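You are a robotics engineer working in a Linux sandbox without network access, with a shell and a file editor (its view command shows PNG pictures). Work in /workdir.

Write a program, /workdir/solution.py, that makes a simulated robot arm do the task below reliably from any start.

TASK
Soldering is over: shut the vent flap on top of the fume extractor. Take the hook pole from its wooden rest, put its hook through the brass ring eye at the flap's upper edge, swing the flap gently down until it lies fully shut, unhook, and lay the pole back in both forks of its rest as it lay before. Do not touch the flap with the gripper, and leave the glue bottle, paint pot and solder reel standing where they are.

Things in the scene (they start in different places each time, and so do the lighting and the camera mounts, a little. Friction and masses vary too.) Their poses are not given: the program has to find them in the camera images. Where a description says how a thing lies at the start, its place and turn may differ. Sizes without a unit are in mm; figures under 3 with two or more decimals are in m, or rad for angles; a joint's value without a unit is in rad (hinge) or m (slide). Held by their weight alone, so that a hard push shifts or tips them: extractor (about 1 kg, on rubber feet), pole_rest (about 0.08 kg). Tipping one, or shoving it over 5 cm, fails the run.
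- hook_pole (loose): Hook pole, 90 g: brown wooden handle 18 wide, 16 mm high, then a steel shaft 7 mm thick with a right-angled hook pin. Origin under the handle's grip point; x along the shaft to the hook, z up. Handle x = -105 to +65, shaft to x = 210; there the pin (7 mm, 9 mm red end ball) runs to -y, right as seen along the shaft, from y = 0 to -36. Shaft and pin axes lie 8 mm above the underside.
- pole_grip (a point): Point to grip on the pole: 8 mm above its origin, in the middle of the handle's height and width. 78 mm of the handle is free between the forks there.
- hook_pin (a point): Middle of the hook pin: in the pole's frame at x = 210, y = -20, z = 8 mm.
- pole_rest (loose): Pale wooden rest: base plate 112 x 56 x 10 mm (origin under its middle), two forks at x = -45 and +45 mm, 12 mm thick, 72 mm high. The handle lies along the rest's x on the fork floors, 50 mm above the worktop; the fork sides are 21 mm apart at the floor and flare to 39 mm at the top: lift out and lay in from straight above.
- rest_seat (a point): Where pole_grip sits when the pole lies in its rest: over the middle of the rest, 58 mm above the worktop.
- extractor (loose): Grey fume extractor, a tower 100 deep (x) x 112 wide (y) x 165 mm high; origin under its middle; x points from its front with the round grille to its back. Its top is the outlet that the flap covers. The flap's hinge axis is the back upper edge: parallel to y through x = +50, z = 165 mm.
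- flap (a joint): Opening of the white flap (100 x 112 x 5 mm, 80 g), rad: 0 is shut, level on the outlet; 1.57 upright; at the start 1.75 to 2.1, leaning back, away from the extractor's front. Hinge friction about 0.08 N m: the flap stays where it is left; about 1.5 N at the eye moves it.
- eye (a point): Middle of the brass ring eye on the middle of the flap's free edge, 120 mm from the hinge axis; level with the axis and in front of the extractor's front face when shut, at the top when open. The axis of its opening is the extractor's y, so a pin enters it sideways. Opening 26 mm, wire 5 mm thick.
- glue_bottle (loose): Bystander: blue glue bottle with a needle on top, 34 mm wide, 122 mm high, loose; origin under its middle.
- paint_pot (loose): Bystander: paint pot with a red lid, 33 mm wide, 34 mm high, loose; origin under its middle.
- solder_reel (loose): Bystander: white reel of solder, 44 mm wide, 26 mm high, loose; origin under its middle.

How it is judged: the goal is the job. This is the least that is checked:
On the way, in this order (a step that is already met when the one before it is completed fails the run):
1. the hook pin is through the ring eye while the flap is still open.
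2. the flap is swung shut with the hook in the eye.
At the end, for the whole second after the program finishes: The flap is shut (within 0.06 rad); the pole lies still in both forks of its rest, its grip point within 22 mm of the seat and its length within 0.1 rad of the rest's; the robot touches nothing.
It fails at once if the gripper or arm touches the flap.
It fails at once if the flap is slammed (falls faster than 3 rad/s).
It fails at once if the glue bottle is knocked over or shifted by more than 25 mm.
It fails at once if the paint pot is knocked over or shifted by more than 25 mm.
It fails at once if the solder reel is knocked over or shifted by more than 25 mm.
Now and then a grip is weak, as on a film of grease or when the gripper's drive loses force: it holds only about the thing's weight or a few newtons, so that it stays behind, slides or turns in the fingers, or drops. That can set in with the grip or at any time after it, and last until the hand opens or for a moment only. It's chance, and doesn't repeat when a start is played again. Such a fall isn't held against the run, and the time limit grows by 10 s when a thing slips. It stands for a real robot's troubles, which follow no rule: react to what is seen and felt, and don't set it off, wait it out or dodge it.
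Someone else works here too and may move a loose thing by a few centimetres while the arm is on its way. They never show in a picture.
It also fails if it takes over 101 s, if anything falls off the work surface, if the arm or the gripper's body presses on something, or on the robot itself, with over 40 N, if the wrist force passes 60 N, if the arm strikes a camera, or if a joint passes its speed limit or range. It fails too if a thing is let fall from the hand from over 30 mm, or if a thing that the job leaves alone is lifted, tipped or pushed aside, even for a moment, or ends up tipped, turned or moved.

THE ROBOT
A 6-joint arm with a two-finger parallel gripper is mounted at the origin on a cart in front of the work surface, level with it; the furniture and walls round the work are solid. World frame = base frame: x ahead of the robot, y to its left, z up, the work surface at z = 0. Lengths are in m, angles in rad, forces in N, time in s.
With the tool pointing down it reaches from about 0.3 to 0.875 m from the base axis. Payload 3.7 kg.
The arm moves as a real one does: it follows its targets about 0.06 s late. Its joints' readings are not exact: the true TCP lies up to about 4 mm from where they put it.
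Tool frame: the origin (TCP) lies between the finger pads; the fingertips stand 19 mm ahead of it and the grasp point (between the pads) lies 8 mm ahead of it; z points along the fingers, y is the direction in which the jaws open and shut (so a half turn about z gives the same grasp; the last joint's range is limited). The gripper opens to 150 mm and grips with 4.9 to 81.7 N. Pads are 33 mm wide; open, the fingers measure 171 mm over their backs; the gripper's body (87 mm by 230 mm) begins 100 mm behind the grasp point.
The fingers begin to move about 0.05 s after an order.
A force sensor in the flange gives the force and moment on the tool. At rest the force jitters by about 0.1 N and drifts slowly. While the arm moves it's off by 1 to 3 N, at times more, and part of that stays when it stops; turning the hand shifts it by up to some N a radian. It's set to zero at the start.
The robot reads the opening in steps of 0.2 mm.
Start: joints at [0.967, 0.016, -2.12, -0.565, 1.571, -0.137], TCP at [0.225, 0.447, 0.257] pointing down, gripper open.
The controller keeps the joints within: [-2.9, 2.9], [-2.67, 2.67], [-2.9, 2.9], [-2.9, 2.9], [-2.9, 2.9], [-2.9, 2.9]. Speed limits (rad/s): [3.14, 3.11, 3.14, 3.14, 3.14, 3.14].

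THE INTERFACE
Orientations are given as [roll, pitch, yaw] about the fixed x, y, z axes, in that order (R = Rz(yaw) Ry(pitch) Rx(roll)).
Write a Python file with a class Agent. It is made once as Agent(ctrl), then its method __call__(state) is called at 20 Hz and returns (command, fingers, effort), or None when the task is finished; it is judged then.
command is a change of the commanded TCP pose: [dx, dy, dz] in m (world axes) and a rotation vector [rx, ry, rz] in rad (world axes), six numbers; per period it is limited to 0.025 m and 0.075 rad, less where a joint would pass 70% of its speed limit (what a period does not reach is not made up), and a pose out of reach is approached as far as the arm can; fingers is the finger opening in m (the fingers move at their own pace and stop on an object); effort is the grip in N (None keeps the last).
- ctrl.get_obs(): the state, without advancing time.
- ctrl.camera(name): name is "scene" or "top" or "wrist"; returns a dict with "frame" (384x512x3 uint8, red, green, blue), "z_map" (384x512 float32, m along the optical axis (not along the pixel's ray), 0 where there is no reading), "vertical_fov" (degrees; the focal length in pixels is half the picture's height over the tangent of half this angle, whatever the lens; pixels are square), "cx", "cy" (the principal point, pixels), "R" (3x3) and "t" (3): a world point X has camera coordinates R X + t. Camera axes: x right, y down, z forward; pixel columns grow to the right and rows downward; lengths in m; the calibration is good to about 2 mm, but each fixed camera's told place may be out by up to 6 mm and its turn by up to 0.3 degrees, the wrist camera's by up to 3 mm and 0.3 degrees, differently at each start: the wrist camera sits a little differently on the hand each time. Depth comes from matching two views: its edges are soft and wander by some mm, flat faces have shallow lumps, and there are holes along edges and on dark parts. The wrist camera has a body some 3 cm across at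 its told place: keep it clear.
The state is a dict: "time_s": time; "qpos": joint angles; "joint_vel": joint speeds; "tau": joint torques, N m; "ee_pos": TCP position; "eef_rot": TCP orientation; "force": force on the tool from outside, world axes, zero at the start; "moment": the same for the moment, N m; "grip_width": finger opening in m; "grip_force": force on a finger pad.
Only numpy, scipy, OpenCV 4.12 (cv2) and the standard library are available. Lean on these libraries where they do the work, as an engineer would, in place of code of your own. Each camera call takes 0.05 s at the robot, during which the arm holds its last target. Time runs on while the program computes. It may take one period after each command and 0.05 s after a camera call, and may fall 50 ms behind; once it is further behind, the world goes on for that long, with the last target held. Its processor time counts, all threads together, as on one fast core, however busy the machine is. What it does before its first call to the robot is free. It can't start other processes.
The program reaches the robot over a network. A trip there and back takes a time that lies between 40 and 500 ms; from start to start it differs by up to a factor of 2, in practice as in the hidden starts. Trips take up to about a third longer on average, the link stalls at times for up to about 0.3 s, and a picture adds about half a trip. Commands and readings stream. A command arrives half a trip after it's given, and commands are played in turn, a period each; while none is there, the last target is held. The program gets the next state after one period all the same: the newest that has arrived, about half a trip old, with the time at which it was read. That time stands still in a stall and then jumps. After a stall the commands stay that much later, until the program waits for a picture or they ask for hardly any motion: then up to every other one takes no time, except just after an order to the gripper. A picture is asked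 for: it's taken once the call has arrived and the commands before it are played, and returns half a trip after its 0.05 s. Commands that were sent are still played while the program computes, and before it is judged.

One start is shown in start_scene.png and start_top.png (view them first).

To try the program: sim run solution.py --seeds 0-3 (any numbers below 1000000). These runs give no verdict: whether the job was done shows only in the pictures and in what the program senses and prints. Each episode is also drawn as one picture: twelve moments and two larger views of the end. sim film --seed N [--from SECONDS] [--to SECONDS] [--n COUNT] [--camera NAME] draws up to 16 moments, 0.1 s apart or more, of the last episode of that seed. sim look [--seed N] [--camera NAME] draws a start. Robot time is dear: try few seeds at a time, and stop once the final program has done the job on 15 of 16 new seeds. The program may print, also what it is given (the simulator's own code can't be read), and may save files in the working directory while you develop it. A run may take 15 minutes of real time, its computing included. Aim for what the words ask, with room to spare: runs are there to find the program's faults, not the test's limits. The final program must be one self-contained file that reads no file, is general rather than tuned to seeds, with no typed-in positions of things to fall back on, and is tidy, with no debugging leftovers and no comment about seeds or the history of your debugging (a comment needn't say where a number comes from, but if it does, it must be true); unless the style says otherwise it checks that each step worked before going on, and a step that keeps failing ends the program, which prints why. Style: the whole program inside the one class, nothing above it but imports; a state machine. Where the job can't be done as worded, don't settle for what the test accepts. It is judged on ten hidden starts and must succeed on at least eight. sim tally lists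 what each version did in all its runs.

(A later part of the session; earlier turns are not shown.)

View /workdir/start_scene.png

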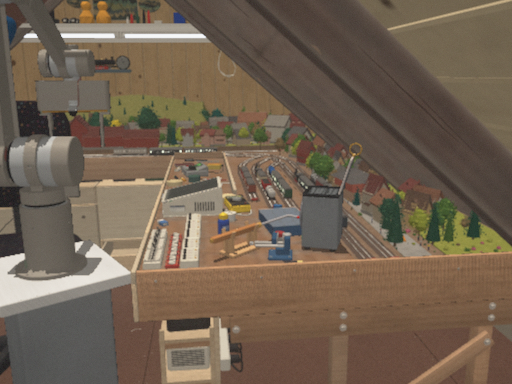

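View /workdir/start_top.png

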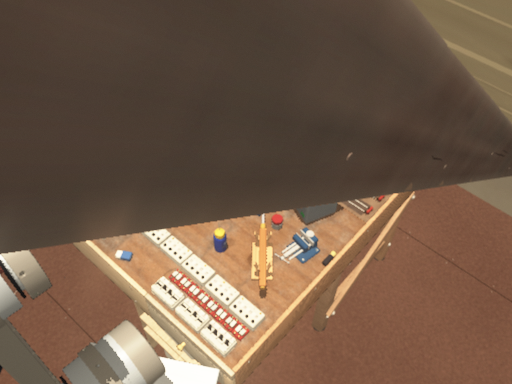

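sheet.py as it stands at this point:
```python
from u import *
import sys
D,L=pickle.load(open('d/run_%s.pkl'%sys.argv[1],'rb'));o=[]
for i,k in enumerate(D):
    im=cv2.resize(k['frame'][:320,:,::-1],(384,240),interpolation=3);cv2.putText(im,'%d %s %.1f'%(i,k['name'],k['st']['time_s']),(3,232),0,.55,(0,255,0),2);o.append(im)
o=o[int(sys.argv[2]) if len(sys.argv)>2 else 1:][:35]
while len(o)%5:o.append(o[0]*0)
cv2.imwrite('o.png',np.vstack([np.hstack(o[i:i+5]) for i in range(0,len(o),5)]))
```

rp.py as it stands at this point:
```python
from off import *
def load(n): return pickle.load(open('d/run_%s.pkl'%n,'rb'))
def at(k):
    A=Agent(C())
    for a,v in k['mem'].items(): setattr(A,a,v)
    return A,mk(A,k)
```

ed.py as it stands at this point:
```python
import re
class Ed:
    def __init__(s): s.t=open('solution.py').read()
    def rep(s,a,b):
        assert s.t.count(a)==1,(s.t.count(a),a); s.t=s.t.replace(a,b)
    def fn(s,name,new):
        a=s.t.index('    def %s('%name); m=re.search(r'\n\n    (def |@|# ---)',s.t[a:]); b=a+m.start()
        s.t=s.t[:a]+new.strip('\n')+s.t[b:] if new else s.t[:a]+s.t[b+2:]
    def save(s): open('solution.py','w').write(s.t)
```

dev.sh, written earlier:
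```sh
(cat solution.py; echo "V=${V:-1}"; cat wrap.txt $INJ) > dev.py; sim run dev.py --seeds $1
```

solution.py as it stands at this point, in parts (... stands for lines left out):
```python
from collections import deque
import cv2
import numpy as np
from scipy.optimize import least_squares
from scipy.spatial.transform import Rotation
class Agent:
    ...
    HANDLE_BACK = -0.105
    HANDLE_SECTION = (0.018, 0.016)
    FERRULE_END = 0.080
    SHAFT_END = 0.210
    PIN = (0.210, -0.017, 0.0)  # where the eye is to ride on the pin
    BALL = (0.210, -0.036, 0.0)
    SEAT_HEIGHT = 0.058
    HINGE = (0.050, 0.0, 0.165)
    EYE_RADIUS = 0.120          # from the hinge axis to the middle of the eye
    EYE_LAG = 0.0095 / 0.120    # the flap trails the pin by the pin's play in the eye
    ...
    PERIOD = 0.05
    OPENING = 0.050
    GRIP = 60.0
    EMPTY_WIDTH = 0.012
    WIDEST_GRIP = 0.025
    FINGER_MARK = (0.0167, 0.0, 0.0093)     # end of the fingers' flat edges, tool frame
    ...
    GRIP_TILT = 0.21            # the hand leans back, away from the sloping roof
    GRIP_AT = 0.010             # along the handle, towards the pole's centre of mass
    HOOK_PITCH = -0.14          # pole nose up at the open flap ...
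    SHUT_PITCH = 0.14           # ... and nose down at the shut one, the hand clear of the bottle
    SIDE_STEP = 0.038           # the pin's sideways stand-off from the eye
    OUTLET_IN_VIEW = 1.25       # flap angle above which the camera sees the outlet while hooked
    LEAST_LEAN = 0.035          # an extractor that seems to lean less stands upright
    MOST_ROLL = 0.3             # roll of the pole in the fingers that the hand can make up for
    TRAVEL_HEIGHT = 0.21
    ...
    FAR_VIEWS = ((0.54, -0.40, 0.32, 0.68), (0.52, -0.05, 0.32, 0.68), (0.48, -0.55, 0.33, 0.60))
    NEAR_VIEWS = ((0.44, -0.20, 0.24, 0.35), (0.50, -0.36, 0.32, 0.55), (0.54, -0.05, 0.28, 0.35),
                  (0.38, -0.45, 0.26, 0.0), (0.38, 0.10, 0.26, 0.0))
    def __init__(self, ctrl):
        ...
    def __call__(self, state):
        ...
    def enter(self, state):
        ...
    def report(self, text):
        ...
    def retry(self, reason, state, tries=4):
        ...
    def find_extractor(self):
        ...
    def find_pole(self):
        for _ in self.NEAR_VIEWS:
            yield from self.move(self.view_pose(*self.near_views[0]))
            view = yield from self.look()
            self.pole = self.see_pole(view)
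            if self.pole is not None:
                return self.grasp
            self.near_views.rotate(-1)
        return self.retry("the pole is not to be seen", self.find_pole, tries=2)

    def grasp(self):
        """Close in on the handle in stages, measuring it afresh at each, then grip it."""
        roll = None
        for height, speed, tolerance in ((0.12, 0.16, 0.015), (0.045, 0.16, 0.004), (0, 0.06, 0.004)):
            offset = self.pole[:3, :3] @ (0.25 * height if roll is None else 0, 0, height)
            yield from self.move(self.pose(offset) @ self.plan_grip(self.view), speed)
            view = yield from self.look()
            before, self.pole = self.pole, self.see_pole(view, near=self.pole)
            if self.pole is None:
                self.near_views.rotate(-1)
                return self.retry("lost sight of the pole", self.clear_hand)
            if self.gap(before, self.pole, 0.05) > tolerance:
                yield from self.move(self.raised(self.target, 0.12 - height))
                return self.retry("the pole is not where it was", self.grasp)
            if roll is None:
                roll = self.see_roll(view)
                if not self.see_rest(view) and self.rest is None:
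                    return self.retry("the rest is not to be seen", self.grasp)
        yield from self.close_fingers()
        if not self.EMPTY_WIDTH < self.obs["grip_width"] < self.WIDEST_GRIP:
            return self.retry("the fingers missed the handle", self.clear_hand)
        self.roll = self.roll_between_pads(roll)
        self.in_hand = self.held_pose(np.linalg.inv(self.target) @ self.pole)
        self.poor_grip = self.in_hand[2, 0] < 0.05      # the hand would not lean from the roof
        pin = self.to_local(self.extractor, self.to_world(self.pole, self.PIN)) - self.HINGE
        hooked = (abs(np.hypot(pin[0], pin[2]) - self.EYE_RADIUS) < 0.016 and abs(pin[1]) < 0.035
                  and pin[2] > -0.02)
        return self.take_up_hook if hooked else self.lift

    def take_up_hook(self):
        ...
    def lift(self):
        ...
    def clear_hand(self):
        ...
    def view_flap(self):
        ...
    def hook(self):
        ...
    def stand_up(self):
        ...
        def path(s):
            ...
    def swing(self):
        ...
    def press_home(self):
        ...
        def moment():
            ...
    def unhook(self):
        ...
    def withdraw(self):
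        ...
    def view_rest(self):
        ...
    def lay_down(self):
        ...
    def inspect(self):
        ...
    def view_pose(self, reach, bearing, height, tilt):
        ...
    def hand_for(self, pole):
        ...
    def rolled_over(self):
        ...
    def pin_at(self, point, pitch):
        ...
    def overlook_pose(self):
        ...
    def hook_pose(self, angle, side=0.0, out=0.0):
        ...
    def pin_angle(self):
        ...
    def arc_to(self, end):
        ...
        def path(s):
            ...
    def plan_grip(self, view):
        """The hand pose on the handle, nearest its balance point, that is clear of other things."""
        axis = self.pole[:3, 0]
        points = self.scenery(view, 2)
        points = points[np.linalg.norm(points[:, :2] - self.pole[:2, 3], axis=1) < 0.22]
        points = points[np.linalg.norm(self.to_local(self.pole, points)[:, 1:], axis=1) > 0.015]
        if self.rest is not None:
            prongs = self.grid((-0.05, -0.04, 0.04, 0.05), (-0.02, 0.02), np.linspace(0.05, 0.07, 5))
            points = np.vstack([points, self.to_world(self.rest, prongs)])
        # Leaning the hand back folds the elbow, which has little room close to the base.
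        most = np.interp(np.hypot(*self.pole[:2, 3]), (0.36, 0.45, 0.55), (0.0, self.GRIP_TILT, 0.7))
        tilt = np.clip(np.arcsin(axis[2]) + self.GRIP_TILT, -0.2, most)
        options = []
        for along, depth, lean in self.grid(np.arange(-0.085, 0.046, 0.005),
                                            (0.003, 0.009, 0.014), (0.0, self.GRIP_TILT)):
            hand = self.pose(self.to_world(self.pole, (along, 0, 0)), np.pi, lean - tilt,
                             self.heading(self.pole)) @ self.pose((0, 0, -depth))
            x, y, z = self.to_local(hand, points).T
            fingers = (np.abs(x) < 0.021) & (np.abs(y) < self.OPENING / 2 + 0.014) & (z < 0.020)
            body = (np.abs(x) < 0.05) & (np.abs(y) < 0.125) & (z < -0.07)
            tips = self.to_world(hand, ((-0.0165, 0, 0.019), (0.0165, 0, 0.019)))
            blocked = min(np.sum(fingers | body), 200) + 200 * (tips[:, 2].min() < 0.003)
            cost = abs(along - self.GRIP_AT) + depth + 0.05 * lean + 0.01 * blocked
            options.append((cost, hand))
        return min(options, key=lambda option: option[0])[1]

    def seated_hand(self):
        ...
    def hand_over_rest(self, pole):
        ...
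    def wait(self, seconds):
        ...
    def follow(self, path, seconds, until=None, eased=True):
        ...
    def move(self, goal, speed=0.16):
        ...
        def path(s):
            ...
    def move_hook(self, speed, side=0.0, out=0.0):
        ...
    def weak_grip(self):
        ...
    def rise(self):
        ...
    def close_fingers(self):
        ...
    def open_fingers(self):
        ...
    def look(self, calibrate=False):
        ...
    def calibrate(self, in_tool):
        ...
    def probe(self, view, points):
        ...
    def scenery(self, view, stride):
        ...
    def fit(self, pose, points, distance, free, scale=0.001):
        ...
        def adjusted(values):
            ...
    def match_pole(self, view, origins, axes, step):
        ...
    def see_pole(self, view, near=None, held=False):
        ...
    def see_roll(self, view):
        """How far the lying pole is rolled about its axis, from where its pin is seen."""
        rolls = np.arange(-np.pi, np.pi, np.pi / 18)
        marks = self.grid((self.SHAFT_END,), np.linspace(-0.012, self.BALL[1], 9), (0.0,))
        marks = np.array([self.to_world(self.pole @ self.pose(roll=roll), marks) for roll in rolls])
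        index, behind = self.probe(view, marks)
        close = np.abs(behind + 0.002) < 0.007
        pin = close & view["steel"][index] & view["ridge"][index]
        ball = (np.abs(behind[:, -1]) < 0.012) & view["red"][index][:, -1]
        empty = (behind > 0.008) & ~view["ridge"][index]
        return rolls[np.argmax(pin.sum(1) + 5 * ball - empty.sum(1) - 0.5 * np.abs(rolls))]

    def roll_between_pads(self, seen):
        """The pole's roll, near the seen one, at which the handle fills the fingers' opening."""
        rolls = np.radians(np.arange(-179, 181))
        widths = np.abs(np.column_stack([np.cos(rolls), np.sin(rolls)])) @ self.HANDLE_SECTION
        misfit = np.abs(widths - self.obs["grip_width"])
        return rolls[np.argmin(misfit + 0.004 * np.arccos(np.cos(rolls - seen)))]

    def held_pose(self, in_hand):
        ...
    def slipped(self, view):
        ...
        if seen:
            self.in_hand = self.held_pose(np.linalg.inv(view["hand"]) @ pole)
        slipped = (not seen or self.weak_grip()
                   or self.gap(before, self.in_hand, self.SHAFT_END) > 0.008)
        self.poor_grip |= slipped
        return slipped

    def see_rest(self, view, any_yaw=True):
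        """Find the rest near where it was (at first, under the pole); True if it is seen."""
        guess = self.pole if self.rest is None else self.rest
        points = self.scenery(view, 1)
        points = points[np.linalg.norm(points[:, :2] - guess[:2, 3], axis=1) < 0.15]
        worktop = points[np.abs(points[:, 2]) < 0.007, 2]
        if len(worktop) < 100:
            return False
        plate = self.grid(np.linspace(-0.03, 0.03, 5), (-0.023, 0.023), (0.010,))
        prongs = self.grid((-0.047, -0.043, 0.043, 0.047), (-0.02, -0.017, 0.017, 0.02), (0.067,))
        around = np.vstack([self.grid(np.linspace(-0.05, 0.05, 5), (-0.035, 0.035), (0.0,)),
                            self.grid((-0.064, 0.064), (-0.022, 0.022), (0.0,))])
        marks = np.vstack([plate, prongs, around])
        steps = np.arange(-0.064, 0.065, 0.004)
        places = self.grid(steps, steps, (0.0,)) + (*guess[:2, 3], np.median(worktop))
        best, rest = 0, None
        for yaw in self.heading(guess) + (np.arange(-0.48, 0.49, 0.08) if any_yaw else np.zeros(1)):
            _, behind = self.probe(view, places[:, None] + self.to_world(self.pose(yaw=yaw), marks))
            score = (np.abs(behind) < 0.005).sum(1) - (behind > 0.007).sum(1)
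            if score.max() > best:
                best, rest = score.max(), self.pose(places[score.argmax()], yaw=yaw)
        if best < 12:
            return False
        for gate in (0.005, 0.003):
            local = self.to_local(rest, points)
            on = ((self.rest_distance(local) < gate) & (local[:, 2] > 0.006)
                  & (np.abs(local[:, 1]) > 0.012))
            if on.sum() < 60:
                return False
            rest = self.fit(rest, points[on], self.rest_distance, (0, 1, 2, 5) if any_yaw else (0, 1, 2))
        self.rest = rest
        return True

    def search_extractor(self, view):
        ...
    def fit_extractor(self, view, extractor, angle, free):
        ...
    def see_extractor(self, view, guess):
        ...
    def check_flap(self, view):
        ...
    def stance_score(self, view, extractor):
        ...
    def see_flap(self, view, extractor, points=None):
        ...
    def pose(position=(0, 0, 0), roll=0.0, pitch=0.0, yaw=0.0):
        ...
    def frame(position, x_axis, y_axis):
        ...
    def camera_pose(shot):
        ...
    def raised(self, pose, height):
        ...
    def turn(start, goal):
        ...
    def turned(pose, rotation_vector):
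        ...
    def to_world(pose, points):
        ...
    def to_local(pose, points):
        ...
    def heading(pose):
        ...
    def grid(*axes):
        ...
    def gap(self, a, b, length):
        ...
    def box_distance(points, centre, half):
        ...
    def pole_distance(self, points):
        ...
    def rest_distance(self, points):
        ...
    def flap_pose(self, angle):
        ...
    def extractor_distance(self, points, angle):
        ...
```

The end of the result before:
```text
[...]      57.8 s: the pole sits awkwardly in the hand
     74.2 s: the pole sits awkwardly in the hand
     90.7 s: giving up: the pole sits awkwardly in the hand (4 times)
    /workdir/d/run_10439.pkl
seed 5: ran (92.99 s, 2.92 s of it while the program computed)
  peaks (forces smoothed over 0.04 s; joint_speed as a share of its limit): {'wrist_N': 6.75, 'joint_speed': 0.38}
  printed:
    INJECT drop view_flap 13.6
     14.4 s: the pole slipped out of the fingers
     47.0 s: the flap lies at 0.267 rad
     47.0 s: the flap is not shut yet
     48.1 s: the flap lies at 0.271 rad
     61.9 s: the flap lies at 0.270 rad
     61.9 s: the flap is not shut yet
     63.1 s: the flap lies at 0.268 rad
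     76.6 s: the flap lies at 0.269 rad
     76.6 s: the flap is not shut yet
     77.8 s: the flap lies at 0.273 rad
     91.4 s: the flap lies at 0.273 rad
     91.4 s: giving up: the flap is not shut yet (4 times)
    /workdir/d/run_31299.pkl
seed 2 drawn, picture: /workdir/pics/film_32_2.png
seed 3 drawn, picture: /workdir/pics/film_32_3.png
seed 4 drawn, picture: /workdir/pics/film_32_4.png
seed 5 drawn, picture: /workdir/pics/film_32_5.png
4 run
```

```bash
cd /workdir; sim film --seed 2 --from 77 --to 84 --n 6 --camera wrist; python3 sheet.py 10439 11;  python3 -c "
from rp import *
for n,I in ((31299,range(7,13)),(10439,range(12,38))):
  D,L=load(n)
  for i in I:
    k=D[i];A,v=at(k);r=None
    if A.in_hand is None:
        A.pole=A.see_pole(v,None if k['name']=='find_pole' else A.pole);r=A.pole is not None and round(A.see_roll(v),2)
    print(n,i,k['name'],s(A.pole),r,k['st']['eef_rot'],round(k['st']['grip_width'],4),s(A.in_hand))
D,L=load(31299);cv2.imwrite('o2.png',np.hstack([D[i]['frame'][...,::-1] for i in (7,8,11)]))
"
```

View /workdir/o.png

View /workdir/pics/film_32_2.png

View /workdir/o2.png

```text
picture: /workdir/pics/part_1_2.png
31299 7 find_pole [ 0.5586 -0.0744  0.0629  0.      0.0483 -0.606 ] 1.57 [-3.1408 -0.3491 -0.1987] 0.0499 None
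31299 8 grasp [ 0.558  -0.0737  0.0635  0.      0.0534 -0.6056] 1.4 [-3.1406 -0.1603 -0.6055] 0.0499 None
31299 9 grasp [ 0.5584 -0.0742  0.0637  0.      0.0531 -0.6092] 0.52 [-3.1401 -0.1568 -0.6072] 0.0499 None
31299 10 grasp [ 0.558  -0.0734  0.0639  0.      0.0541 -0.6136] -0.0 [-3.1406 -0.1559 -0.61  ] 0.0499 None
31299 11 lift [ 0.5582 -0.0736  0.0639  0.      0.054  -0.6129] None [-3.1406 -0.1564 -0.6098] 0.0158 [-0.0247 -0.0002 -0.0025  3.1411 -0.2109  0.0026]
31299 12 view_flap [ 0.5582 -0.0736  0.0639  0.      0.054  -0.6129] None [-3.1405 -0.6303 -1.0815] 0.0158 [-0.0243 -0.0005 -0.0028 -3.141  -0.2118 -0.0026]
10439 12 swing [ 0.4991 -0.021   0.0586 -0.     -0.0008 -0.2662] None [-3.1411 -0.1368 -0.831 ] 0.0004 [-0.0101 -0.0005  0.0004 -3.1412 -0.2082 -0.0017]
10439 13 find_pole [ 0.5311 -0.1512  0.0612  0.     -0.5404 -0.8912] -0.0 [-3.141  -0.3499 -0.1994] 0.0499 None
10439 14 grasp [ 0.531  -0.1514  0.0612  0.     -0.5369 -0.8921] 2.97 [-3.1406 -0.6994 -0.8901] 0.0499 None
10439 15 grasp [ 0.5312 -0.1523  0.0616  0.     -0.5375 -0.8891] -0.0 [-3.1385 -0.7017 -0.8934] 0.0499 None
10439 16 grasp [ 0.5311 -0.1521  0.0614  0.     -0.5382 -0.891 ] -0.0 [-3.1409 -0.6994 -0.8886] 0.0499 None
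10439 17 lift [ 0.5311 -0.1521  0.0614  0.     -0.5382 -0.891 ] None [-3.1413 -0.6987 -0.8878] 0.0178 [-0.01   -0.0001  0.0014 -0.0003 -0.1618  0.0016]
10439 18 view_rest [ 0.5311 -0.1521  0.0614  0.     -0.5382 -0.891 ] None [-3.1408 -0.01   -0.2645] 0.0178 [-0.0097 -0.0006  0.0011  0.0001 -0.1614 -0.0005]
10439 19 lay_down [ 0.5311 -0.1521  0.0614  0.     -0.5382 -0.891 ] None [ 2.537  -0.134  -0.1784] 0.0178 [-0.0097 -0.0005  0.0011  0.0002 -0.1617 -0.0014]
10439 20 inspect [ 0.4961 -0.0239  0.0584  0.      0.0011 -0.2767] -2.97 [ 2.5372 -0.1267 -0.1816] 0.0499 None
10439 21 grasp [ 0.4967 -0.0236  0.0586  0.      0.0012 -0.2742] 2.97 [-3.1409 -0.2063 -0.2753] 0.0499 None
10439 22 grasp [ 0.4974 -0.024   0.0585 -0.     -0.0001 -0.2731] -0.0 [-3.1402 -0.2119 -0.278 ] 0.0499 None
10439 23 grasp [ 0.4972 -0.0236  0.0585  0.     -0.0014 -0.2752] -0.0 [-3.1406 -0.2095 -0.2724] 0.0499 None
10439 24 lift [ 0.497  -0.0236  0.0585 -0.     -0.0014 -0.2752] None [-3.1404 -0.2092 -0.2723] 0.0178 [-0.0102 -0.0003  0.0008 -0.0004 -0.2087  0.0021]
10439 25 view_rest [ 0.497  -0.0236  0.0585 -0.     -0.0014 -0.2752] None [ 3.1415 -0.0562 -0.2735] 0.0178 [-0.0098 -0.0005  0.0005  0.0003 -0.2086 -0.0016]
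10439 26 lay_down [ 0.497  -0.0236  0.0585 -0.     -0.0014 -0.2752] None [ 2.5315 -0.1825 -0.1526] 0.0178 [-0.0101 -0.0005  0.0004  0.0004 -0.2088 -0.0018]
10439 27 inspect [ 0.4961 -0.0247  0.0583  0.      0.0023 -0.2817] 2.97 [ 2.4806 -0.1739 -0.1468] 0.0499 None
10439 28 grasp [ 0.4962 -0.0242  0.0586  0.      0.0002 -0.279 ] 2.97 [-3.1407 -0.2061 -0.2808] 0.0499 None
10439 29 grasp [ 0.4967 -0.0244  0.0585  0.     -0.0007 -0.2823] -0.0 [-3.1404 -0.2097 -0.2788] 0.0499 None
10439 30 grasp [ 0.4966 -0.0245  0.0585  0.     -0.001  -0.2778] -0.0 [-3.1406 -0.2099 -0.2759] 0.0499 None
10439 31 lift [ 0.4965 -0.0245  0.0585 -0.     -0.001  -0.2778] None [-3.1404 -0.2096 -0.2758] 0.0178 [-0.0097 -0.0004  0.0009 -0.0002 -0.2096  0.0012]
10439 32 view_rest [ 0.4965 -0.0245  0.0585 -0.     -0.001  -0.2778] None [-3.1413 -0.0566 -0.2791] 0.0178 [-0.0095 -0.0004  0.0005  0.0004 -0.209  -0.0017]
10439 33 lay_down [ 0.4965 -0.0245  0.0585 -0.     -0.001  -0.2778] None [ 2.48   -0.1867 -0.1487] 0.0178 [-0.0092 -0.0005  0.0006  0.0004 -0.2089 -0.0017]
10439 34 inspect [ 0.4959 -0.0253  0.058   0.      0.0003 -0.2906] 2.97 [ 2.4801 -0.179  -0.1516] 0.0499 None
10439 35 grasp [ 0.4961 -0.0257  0.0585  0.     -0.     -0.2814] 2.97 [-3.1408 -0.2081 -0.2893] 0.0499 None
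10439 36 grasp [ 0.497  -0.0257  0.0585 -0.     -0.0004 -0.284 ] -0.0 [-3.1404 -0.2111 -0.2804] 0.0499 None
10439 37 grasp [ 0.4969 -0.0261  0.0586  0.     -0.0007 -0.2844] -0.0 [-3.1406 -0.2098 -0.2806] 0.0499 None
```

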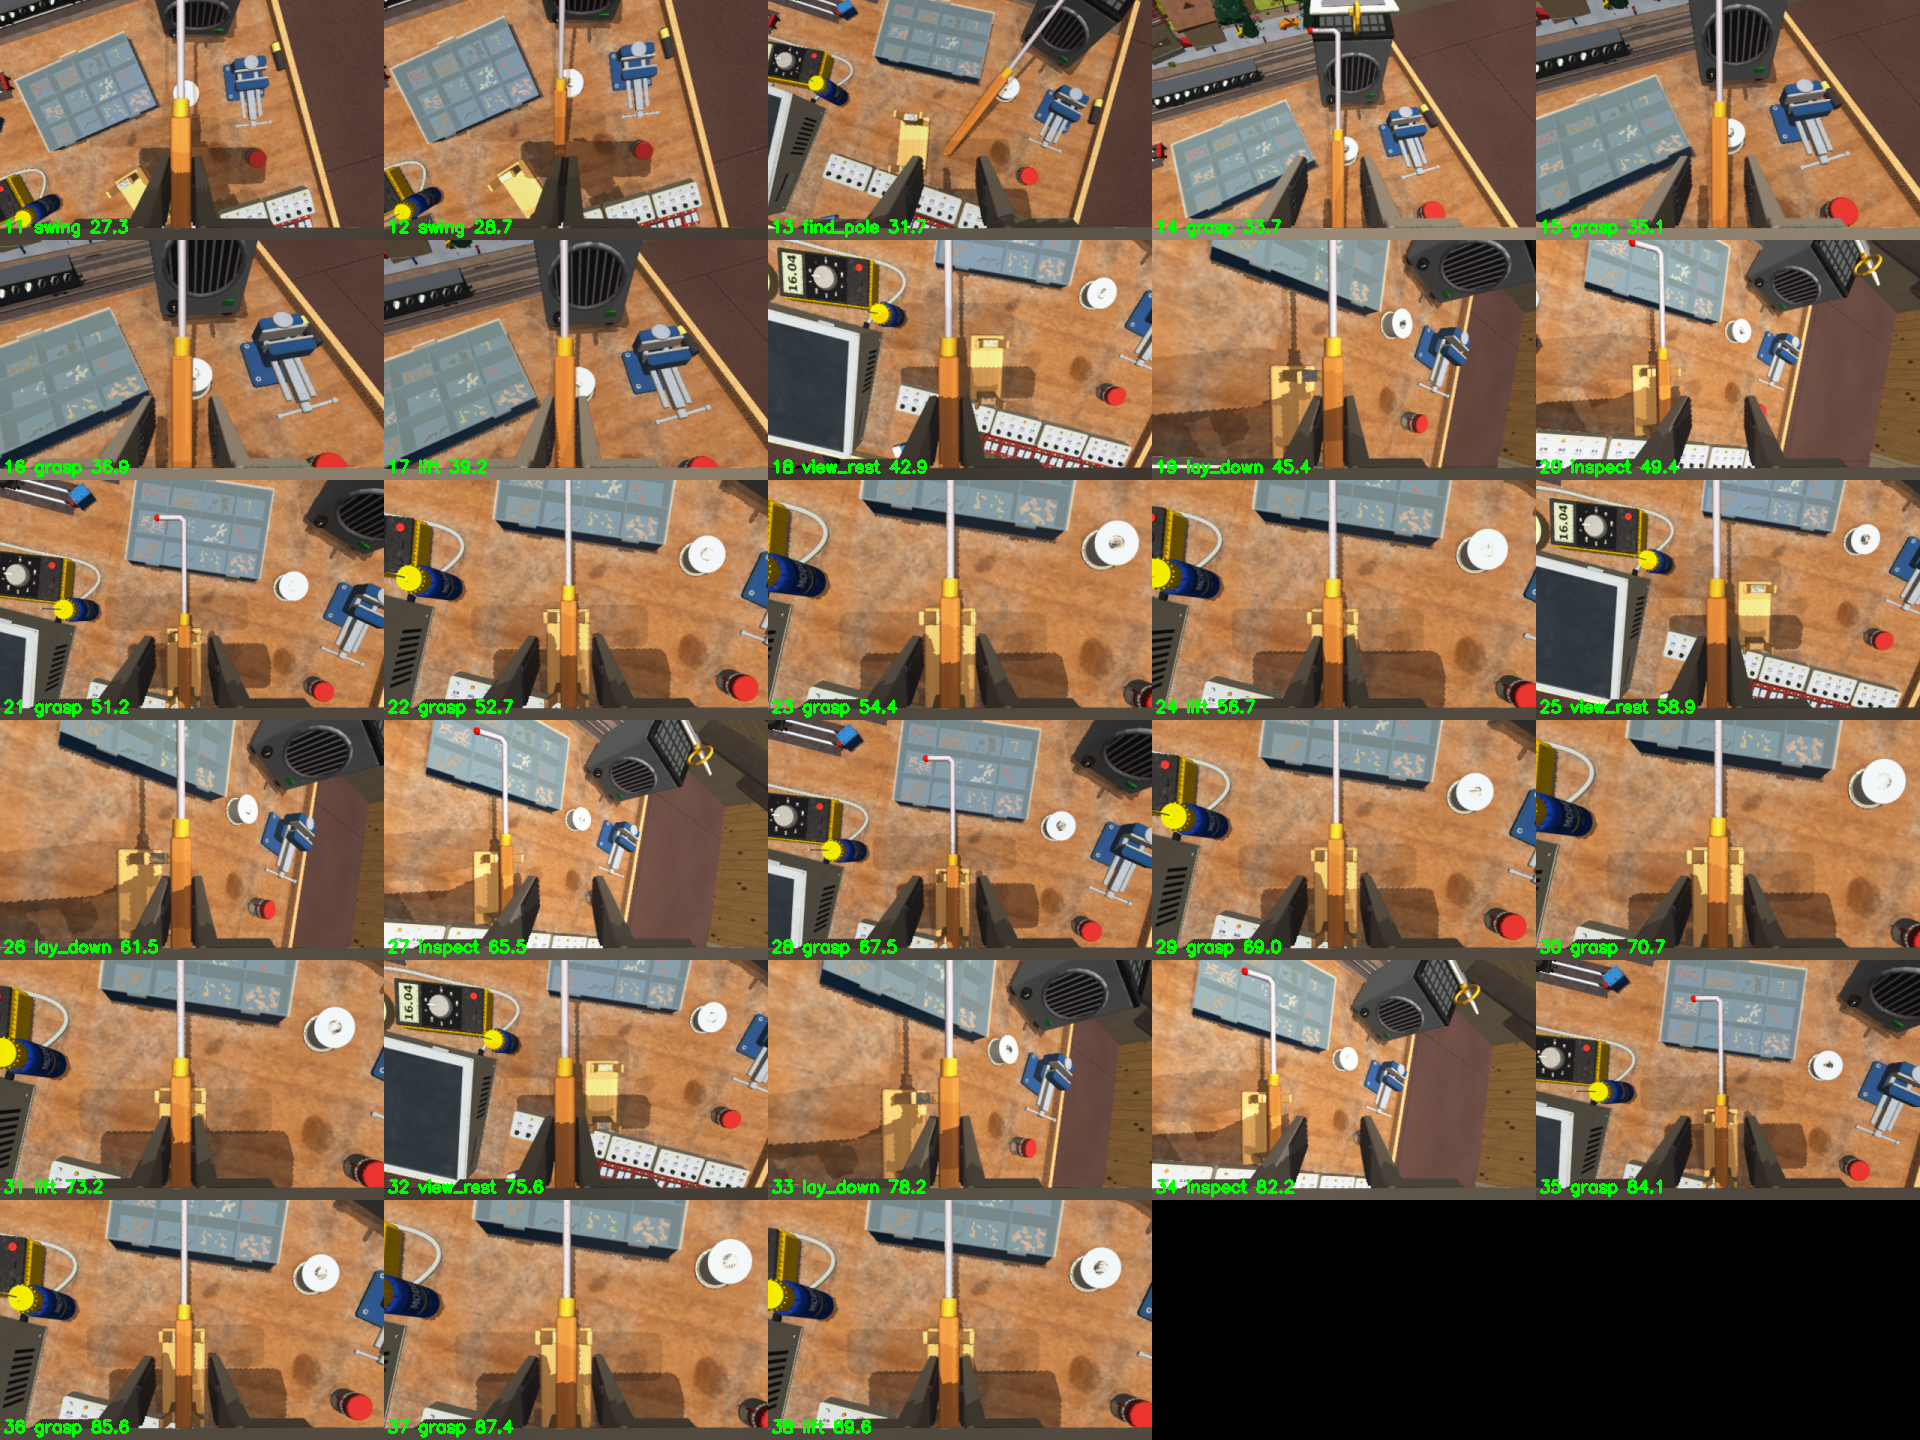

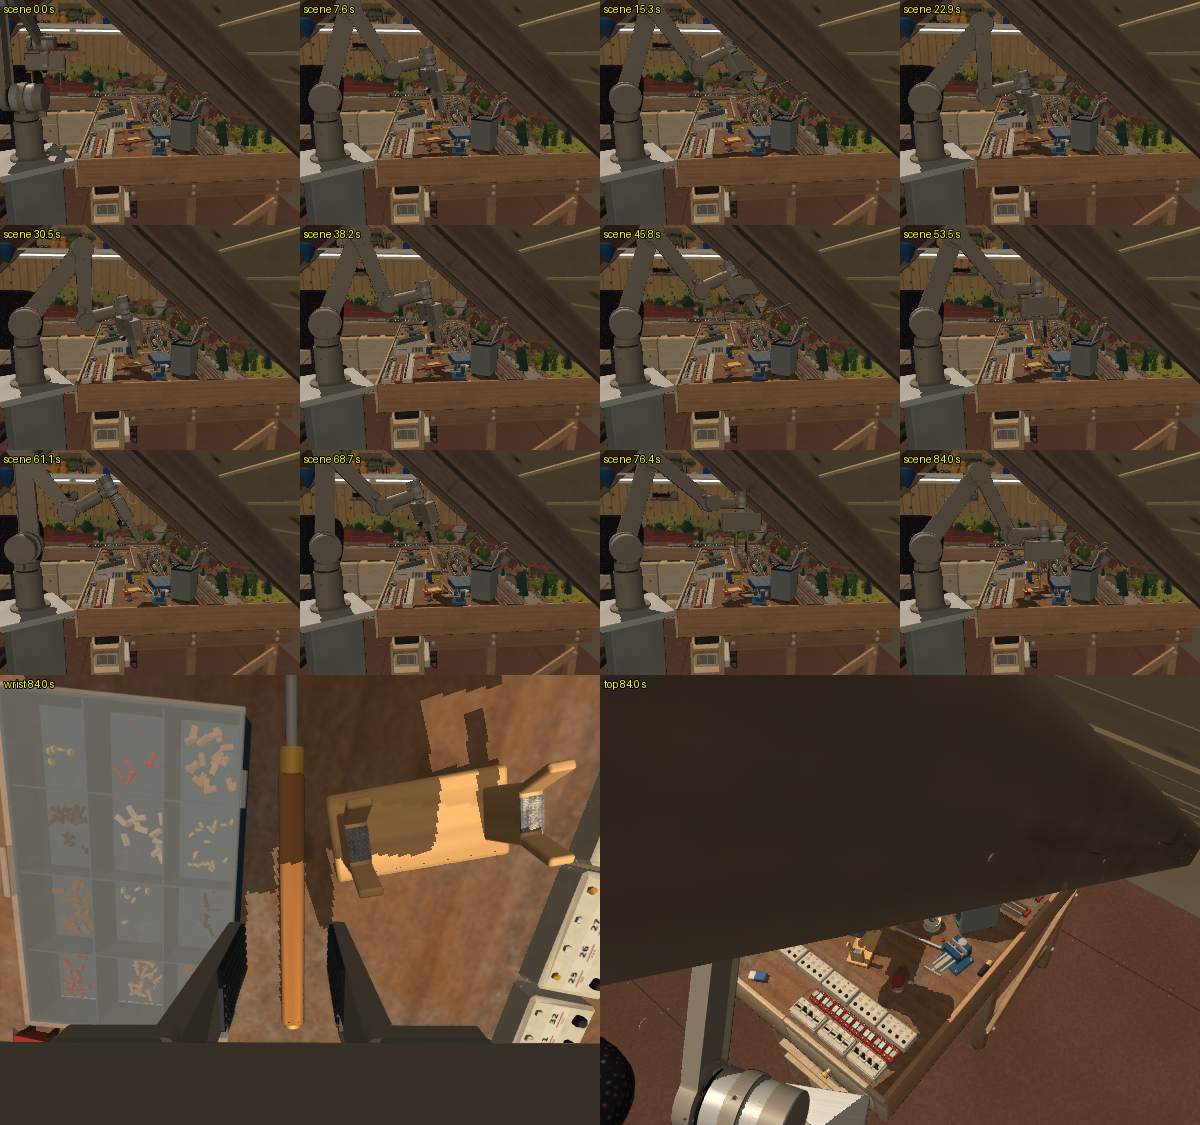

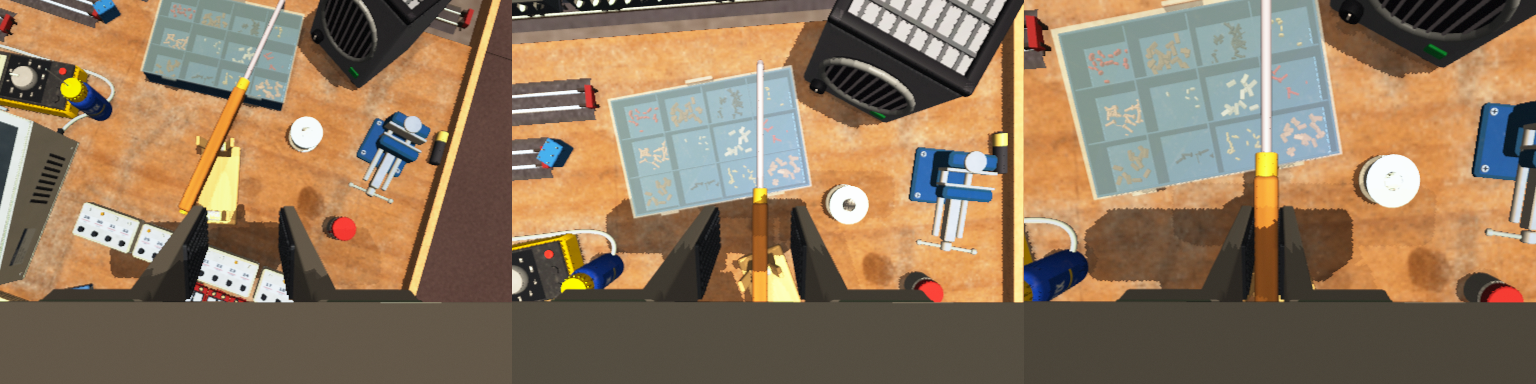

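```bash
cd /workdir; python3 - <<'E'
from ed import *
e=Ed()
a=e.t.index('        roll = None\n');b=e.t.index("            view = yield from self.look()\n            before, self.pole")
e.t=e.t[:a]+'''        roll = None
        points = np.empty((0, 3))
        for height, speed, tolerance in ((0.12, 0.16, 0.015), (0.045, 0.14, 0.004), (0, 0.05, 0.004)):
            points = np.vstack([points, self.scenery(self.view, 3)])
            hand, self.fingers, twist, clear = self.plan_grip(points, roll or 0.0)
            if not clear and roll is not None:
                return self.retry("there is no room to grip the handle", self.clear_hand)
            offset = self.pole[:3, :3] @ (0.25 * height if roll is None else 0, 0, height)
            yield from self.move(self.pose(offset) @ hand, speed)
'''+e.t[b:]
e.rep("self.roll_between_pads(roll)","self.roll_between_pads(roll - twist)")
e.fn('plan_grip','''
    def plan_grip(self, points, roll):
        """The best grip on the handle among the seen points: near its balance point and clear.

        On a pole that lies rolled over, the hand is twisted the same way, which undoes that much
        of the roll. Returns the hand pose, its opening, its twist, and whether it is clear.
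        """
        local = self.to_local(self.pole, points)
        points = points[(np.linalg.norm(local[:, 1:], axis=1) > 0.015) & (local[:, 2] > -0.04)
                        & (np.linalg.norm(local, axis=1) < 0.25)]
        if self.rest is not None:
            prongs = self.grid((-0.05, -0.04, 0.04, 0.05), (-0.02, 0.02), np.linspace(0.05, 0.07, 5))
            points = np.vstack([points, self.to_world(self.rest, prongs)])
        low = points[np.abs(self.to_local(self.pole, points)[:, 1]) < 0.07]
        high = points[points[:, 2] > self.pole[2, 3] - 0.03] if abs(roll) > self.MOST_ROLL else \\
            points[points[:, 2] > self.pole[2, 3] + 0.01]
        # Leaning the hand back folds the elbow, which has little room close to the base.
        most = np.interp(np.hypot(*self.pole[:2, 3]), (0.36, 0.45, 0.55), (0.0, self.GRIP_TILT, 0.7))
        slope = np.arcsin(self.pole[2, 0])
        tilt = np.clip(slope + self.GRIP_TILT, -0.2, most) - slope
        twists = np.linspace(np.clip(roll, -0.7, 0.7), 0, 5) if abs(roll) > self.MOST_ROLL else (0,)
        options = []
        for along, twist in self.grid(np.arange(-0.085, 0.046, 0.005), twists):
            hand = self.pole @ self.pose((along, 0, 0), roll=twist) @ self.pose(roll=np.pi, pitch=-tilt)
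            x, y, z = self.to_local(hand, high).T
            body = np.sum((np.abs(x) < 0.05) & (np.abs(y) < 0.125) & (z < -0.08))
            near = self.to_local(hand, low)
            _, y, z = near[np.abs(near[:, 0]) < 0.021].T
            for depth, opening in self.grid((0.003, 0.009, 0.014), (self.OPENING, 0.031)):
                blocked = body + np.sum((np.abs(y) < opening / 2 + 0.014) & (z < 0.020 - depth))
                tips = self.grid((-0.012, 0.012), np.array([-0.7, 0.7]) * opening, (0.019 - depth,))
                blocked += 100 * (self.to_world(hand, tips)[:, 2].min() < 0.003)
                cost = (abs(along - self.GRIP_AT) + depth - 0.2 * opening - 0.3 * abs(twist)
                        + 0.03 * blocked)
                options.append((cost, hand, depth, opening, twist, blocked))
        _, hand, depth, opening, twist, blocked = min(options, key=lambda option: option[0])
        return hand @ self.pose((0, 0, -depth)), opening, twist, blocked < 10
''')
e.rep('''        high = points[points[:, 2] > self.pole[2, 3] - 0.03] if abs(roll) > self.MOST_ROLL else \\
            points[points[:, 2] > self.pole[2, 3] + 0.01]
''','')
e.rep("self.to_local(hand, high)","self.to_local(hand, points[::2])")
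e.rep("        low = points[np.abs","        beside = points[np.abs");e.rep("self.to_local(hand, low)","self.to_local(hand, beside)")
# a pole flat on the worktop needs the fingers square to it
e.rep('''        for along, twist in self.grid(np.arange(-0.085, 0.046, 0.005), twists):
''','''        for along, twist, tilt in self.grid(np.arange(-0.08, 0.046, 0.01), twists, tilts):
''')
e.rep("        tilt = np.clip(slope + self.GRIP_TILT, -0.2, most) - slope\n","        tilts = np.clip(slope + np.array([self.GRIP_TILT, 0.06]), -0.2, most) - slope\n")
e.rep("+ 0.03 * blocked)","- 0.1 * tilt + 0.03 * blocked)")
e.rep("(0.003, 0.009, 0.014)","(0.003, 0.009, 0.015)")
e.rep("self.in_hand[2, 0] < 0.05 ","self.in_hand[2, 0] < 0.03 ")
e.rep("np.radians(np.arange(-179, 181))","np.radians(np.arange(-225, 135))")
e.rep("0.004 * np.arccos(np.cos(rolls - seen))","0.0012 * np.abs(rolls - seen)")
e.rep("rolls = np.arange(-np.pi, np.pi, np.pi / 18)","rolls = np.radians(np.arange(-220, 140, 10))    # upside down is undone by way of pin up")
e.rep('''(behind > 0.008) & ~view["ridge"][index]''','''behind > np.where(view["ridge"][index], 0.02, 0.008)''')
e.save()
w=open('wrap.txt').read()
w=w.replace("        Base.enter(s,f)","        if s.name=='clear_hand': pickle.dump((s.D[-3:],[]),open('/workdir/d/last_%d_%d.pkl'%(int(abs(s.L[0][0]['tau'][1])*1e6%1e5),s.t0),'wb'))\n        Base.enter(s,f)")
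w=w.replace("    def see_rest","""    def roll_between_pads(s,x):
        r=Base.roll_between_pads(s,x)
        if r or V: print('   roll',x,r,s.obs['grip_width'],s.obs['eef_rot'],_s(s.pole))
        return r
    def see_rest""")
open('wrap.txt','w').write(w)
E
INJ=inj.txt V=0 sh dev.sh 2;INJ=inj.txt V=0 sh dev.sh 4-5
```

```text
seed 2: stopped at 111.01 s: out of time (111.01 s, 4.83 s of it while the program computed)
  peaks (forces smoothed over 0.04 s; joint_speed as a share of its limit): {'wrist_N': 4.71, 'joint_speed': 0.39}
  printed:
    INJECT drop hook 16.4917
     17.5 s: the pole slipped out of the fingers
     53.6 s: the flap lies at 1.965 rad
     53.6 s: the flap is not shut yet
     54.9 s: the flap lies at 1.959 rad
     75.2 s: the flap lies at 1.966 rad
     75.2 s: the flap is not shut yet
     76.4 s: the flap lies at 1.963 rad
     97.0 s: the flap lies at 1.964 rad
     97.0 s: the flap is not shut yet
     98.2 s: the flap lies at 1.961 rad
    /workdir/d/run_1608.pkl
seed 2 drawn, picture: /workdir/pics/film_33_2.png
1 run
seed 4: stopped at 101.01 s: out of time (101.01 s, 5.29 s of it while the program computed)
  peaks (forces smoothed over 0.04 s; joint_speed as a share of its limit): {'wrist_N': 3.34, 'joint_speed': 0.7}
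  printed:
    INJECT drop swing 27.4667
       held True [-0.0099 -0.0005  0.0004] [0.1956 0.0164 0.0438] w 0.0004 0.0 F [-3.  -6.7 -0.4] [ 0.19 -0.23  0.07]
     28.7 s: the grip gave way in the swing
     28.9 s: the pole slipped out of the fingers
       roll -2.26705972839036 -2.007128639793479 0.022133999999999997 [ 2.3718 -0.6453 -0.7608] [ 0.527  -0.1521  0.0612  0.     -0.5298 -0.8961]
     41.0 s: the pole sits awkwardly in the hand
       roll -2.4420597283903605 -2.8623399732707004 0.0217 [ 2.6093 -0.1796 -0.1534] [ 0.4995 -0.0132  0.0585  0.      0.0013 -0.2579]
     59.8 s: the pole sits awkwardly in the hand
       roll -2.4420597283903605 -2.8797932657906435 0.021483 [ 2.6091 -0.1818 -0.14  ] [ 0.5061 -0.0039  0.0584  0.      0.0007 -0.2424]
     77.8 s: the pole sits awkwardly in the hand
     83.3 s: the rest is not where it was
       roll -2.9661255787892262 -2.9670597283903604 0.020398 [ 2.7871 -0.1953 -0.1936] [ 0.5113  0.0055  0.0586  0.      0.002  -0.2649]
    /workdir/d/run_10439.pkl
seed 5: ran (92.99 s, 4.65 s of it while the program computed)
  peaks (forces smoothed over 0.04 s; joint_speed as a share of its limit): {'wrist_N': 51.93, 'joint_speed': 0.54}
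  printed:
    INJECT drop view_flap 13.6417
     14.5 s: the pole slipped out of the fingers
     24.9 s: the pole is not where it was
     27.0 s: the pole is not where it was
       roll 0.6962634015954636 0.29670597283903605 0.021917 [-2.4423 -0.0769 -0.566 ] [ 0.5776 -0.0879  0.0593 -0.      0.0697 -0.4052]
       held True [0.0295 0.0008 0.0078] [0.2376 0.025  0.0302] w 0.0219 60.2 F [ 6.3  0.2 -2. ] [-0.55  1.02  1.19]
     49.6 s: the grip gave way in the swing
       held True [ 0.0295 -0.0001  0.0097] [0.2365 0.0187 0.0442] w 0.0217 59.8 F [ 2.  -4.4  1.1] [ 0.59 -0.47  0.17]
     54.0 s: the flap lies at 0.022 rad
     56.0 s: the rest is not where it was
     63.1 s: the pole is not properly seated
     77.2 s: the pole is not properly seated
     91.3 s: done: the flap is shut and the pole lies in its rest
    /workdir/d/run_31299.pkl
seed 4 drawn, picture: /workdir/pics/film_35_4.png
seed 5 drawn, picture: /workdir/pics/film_35_5.png
2 run
```

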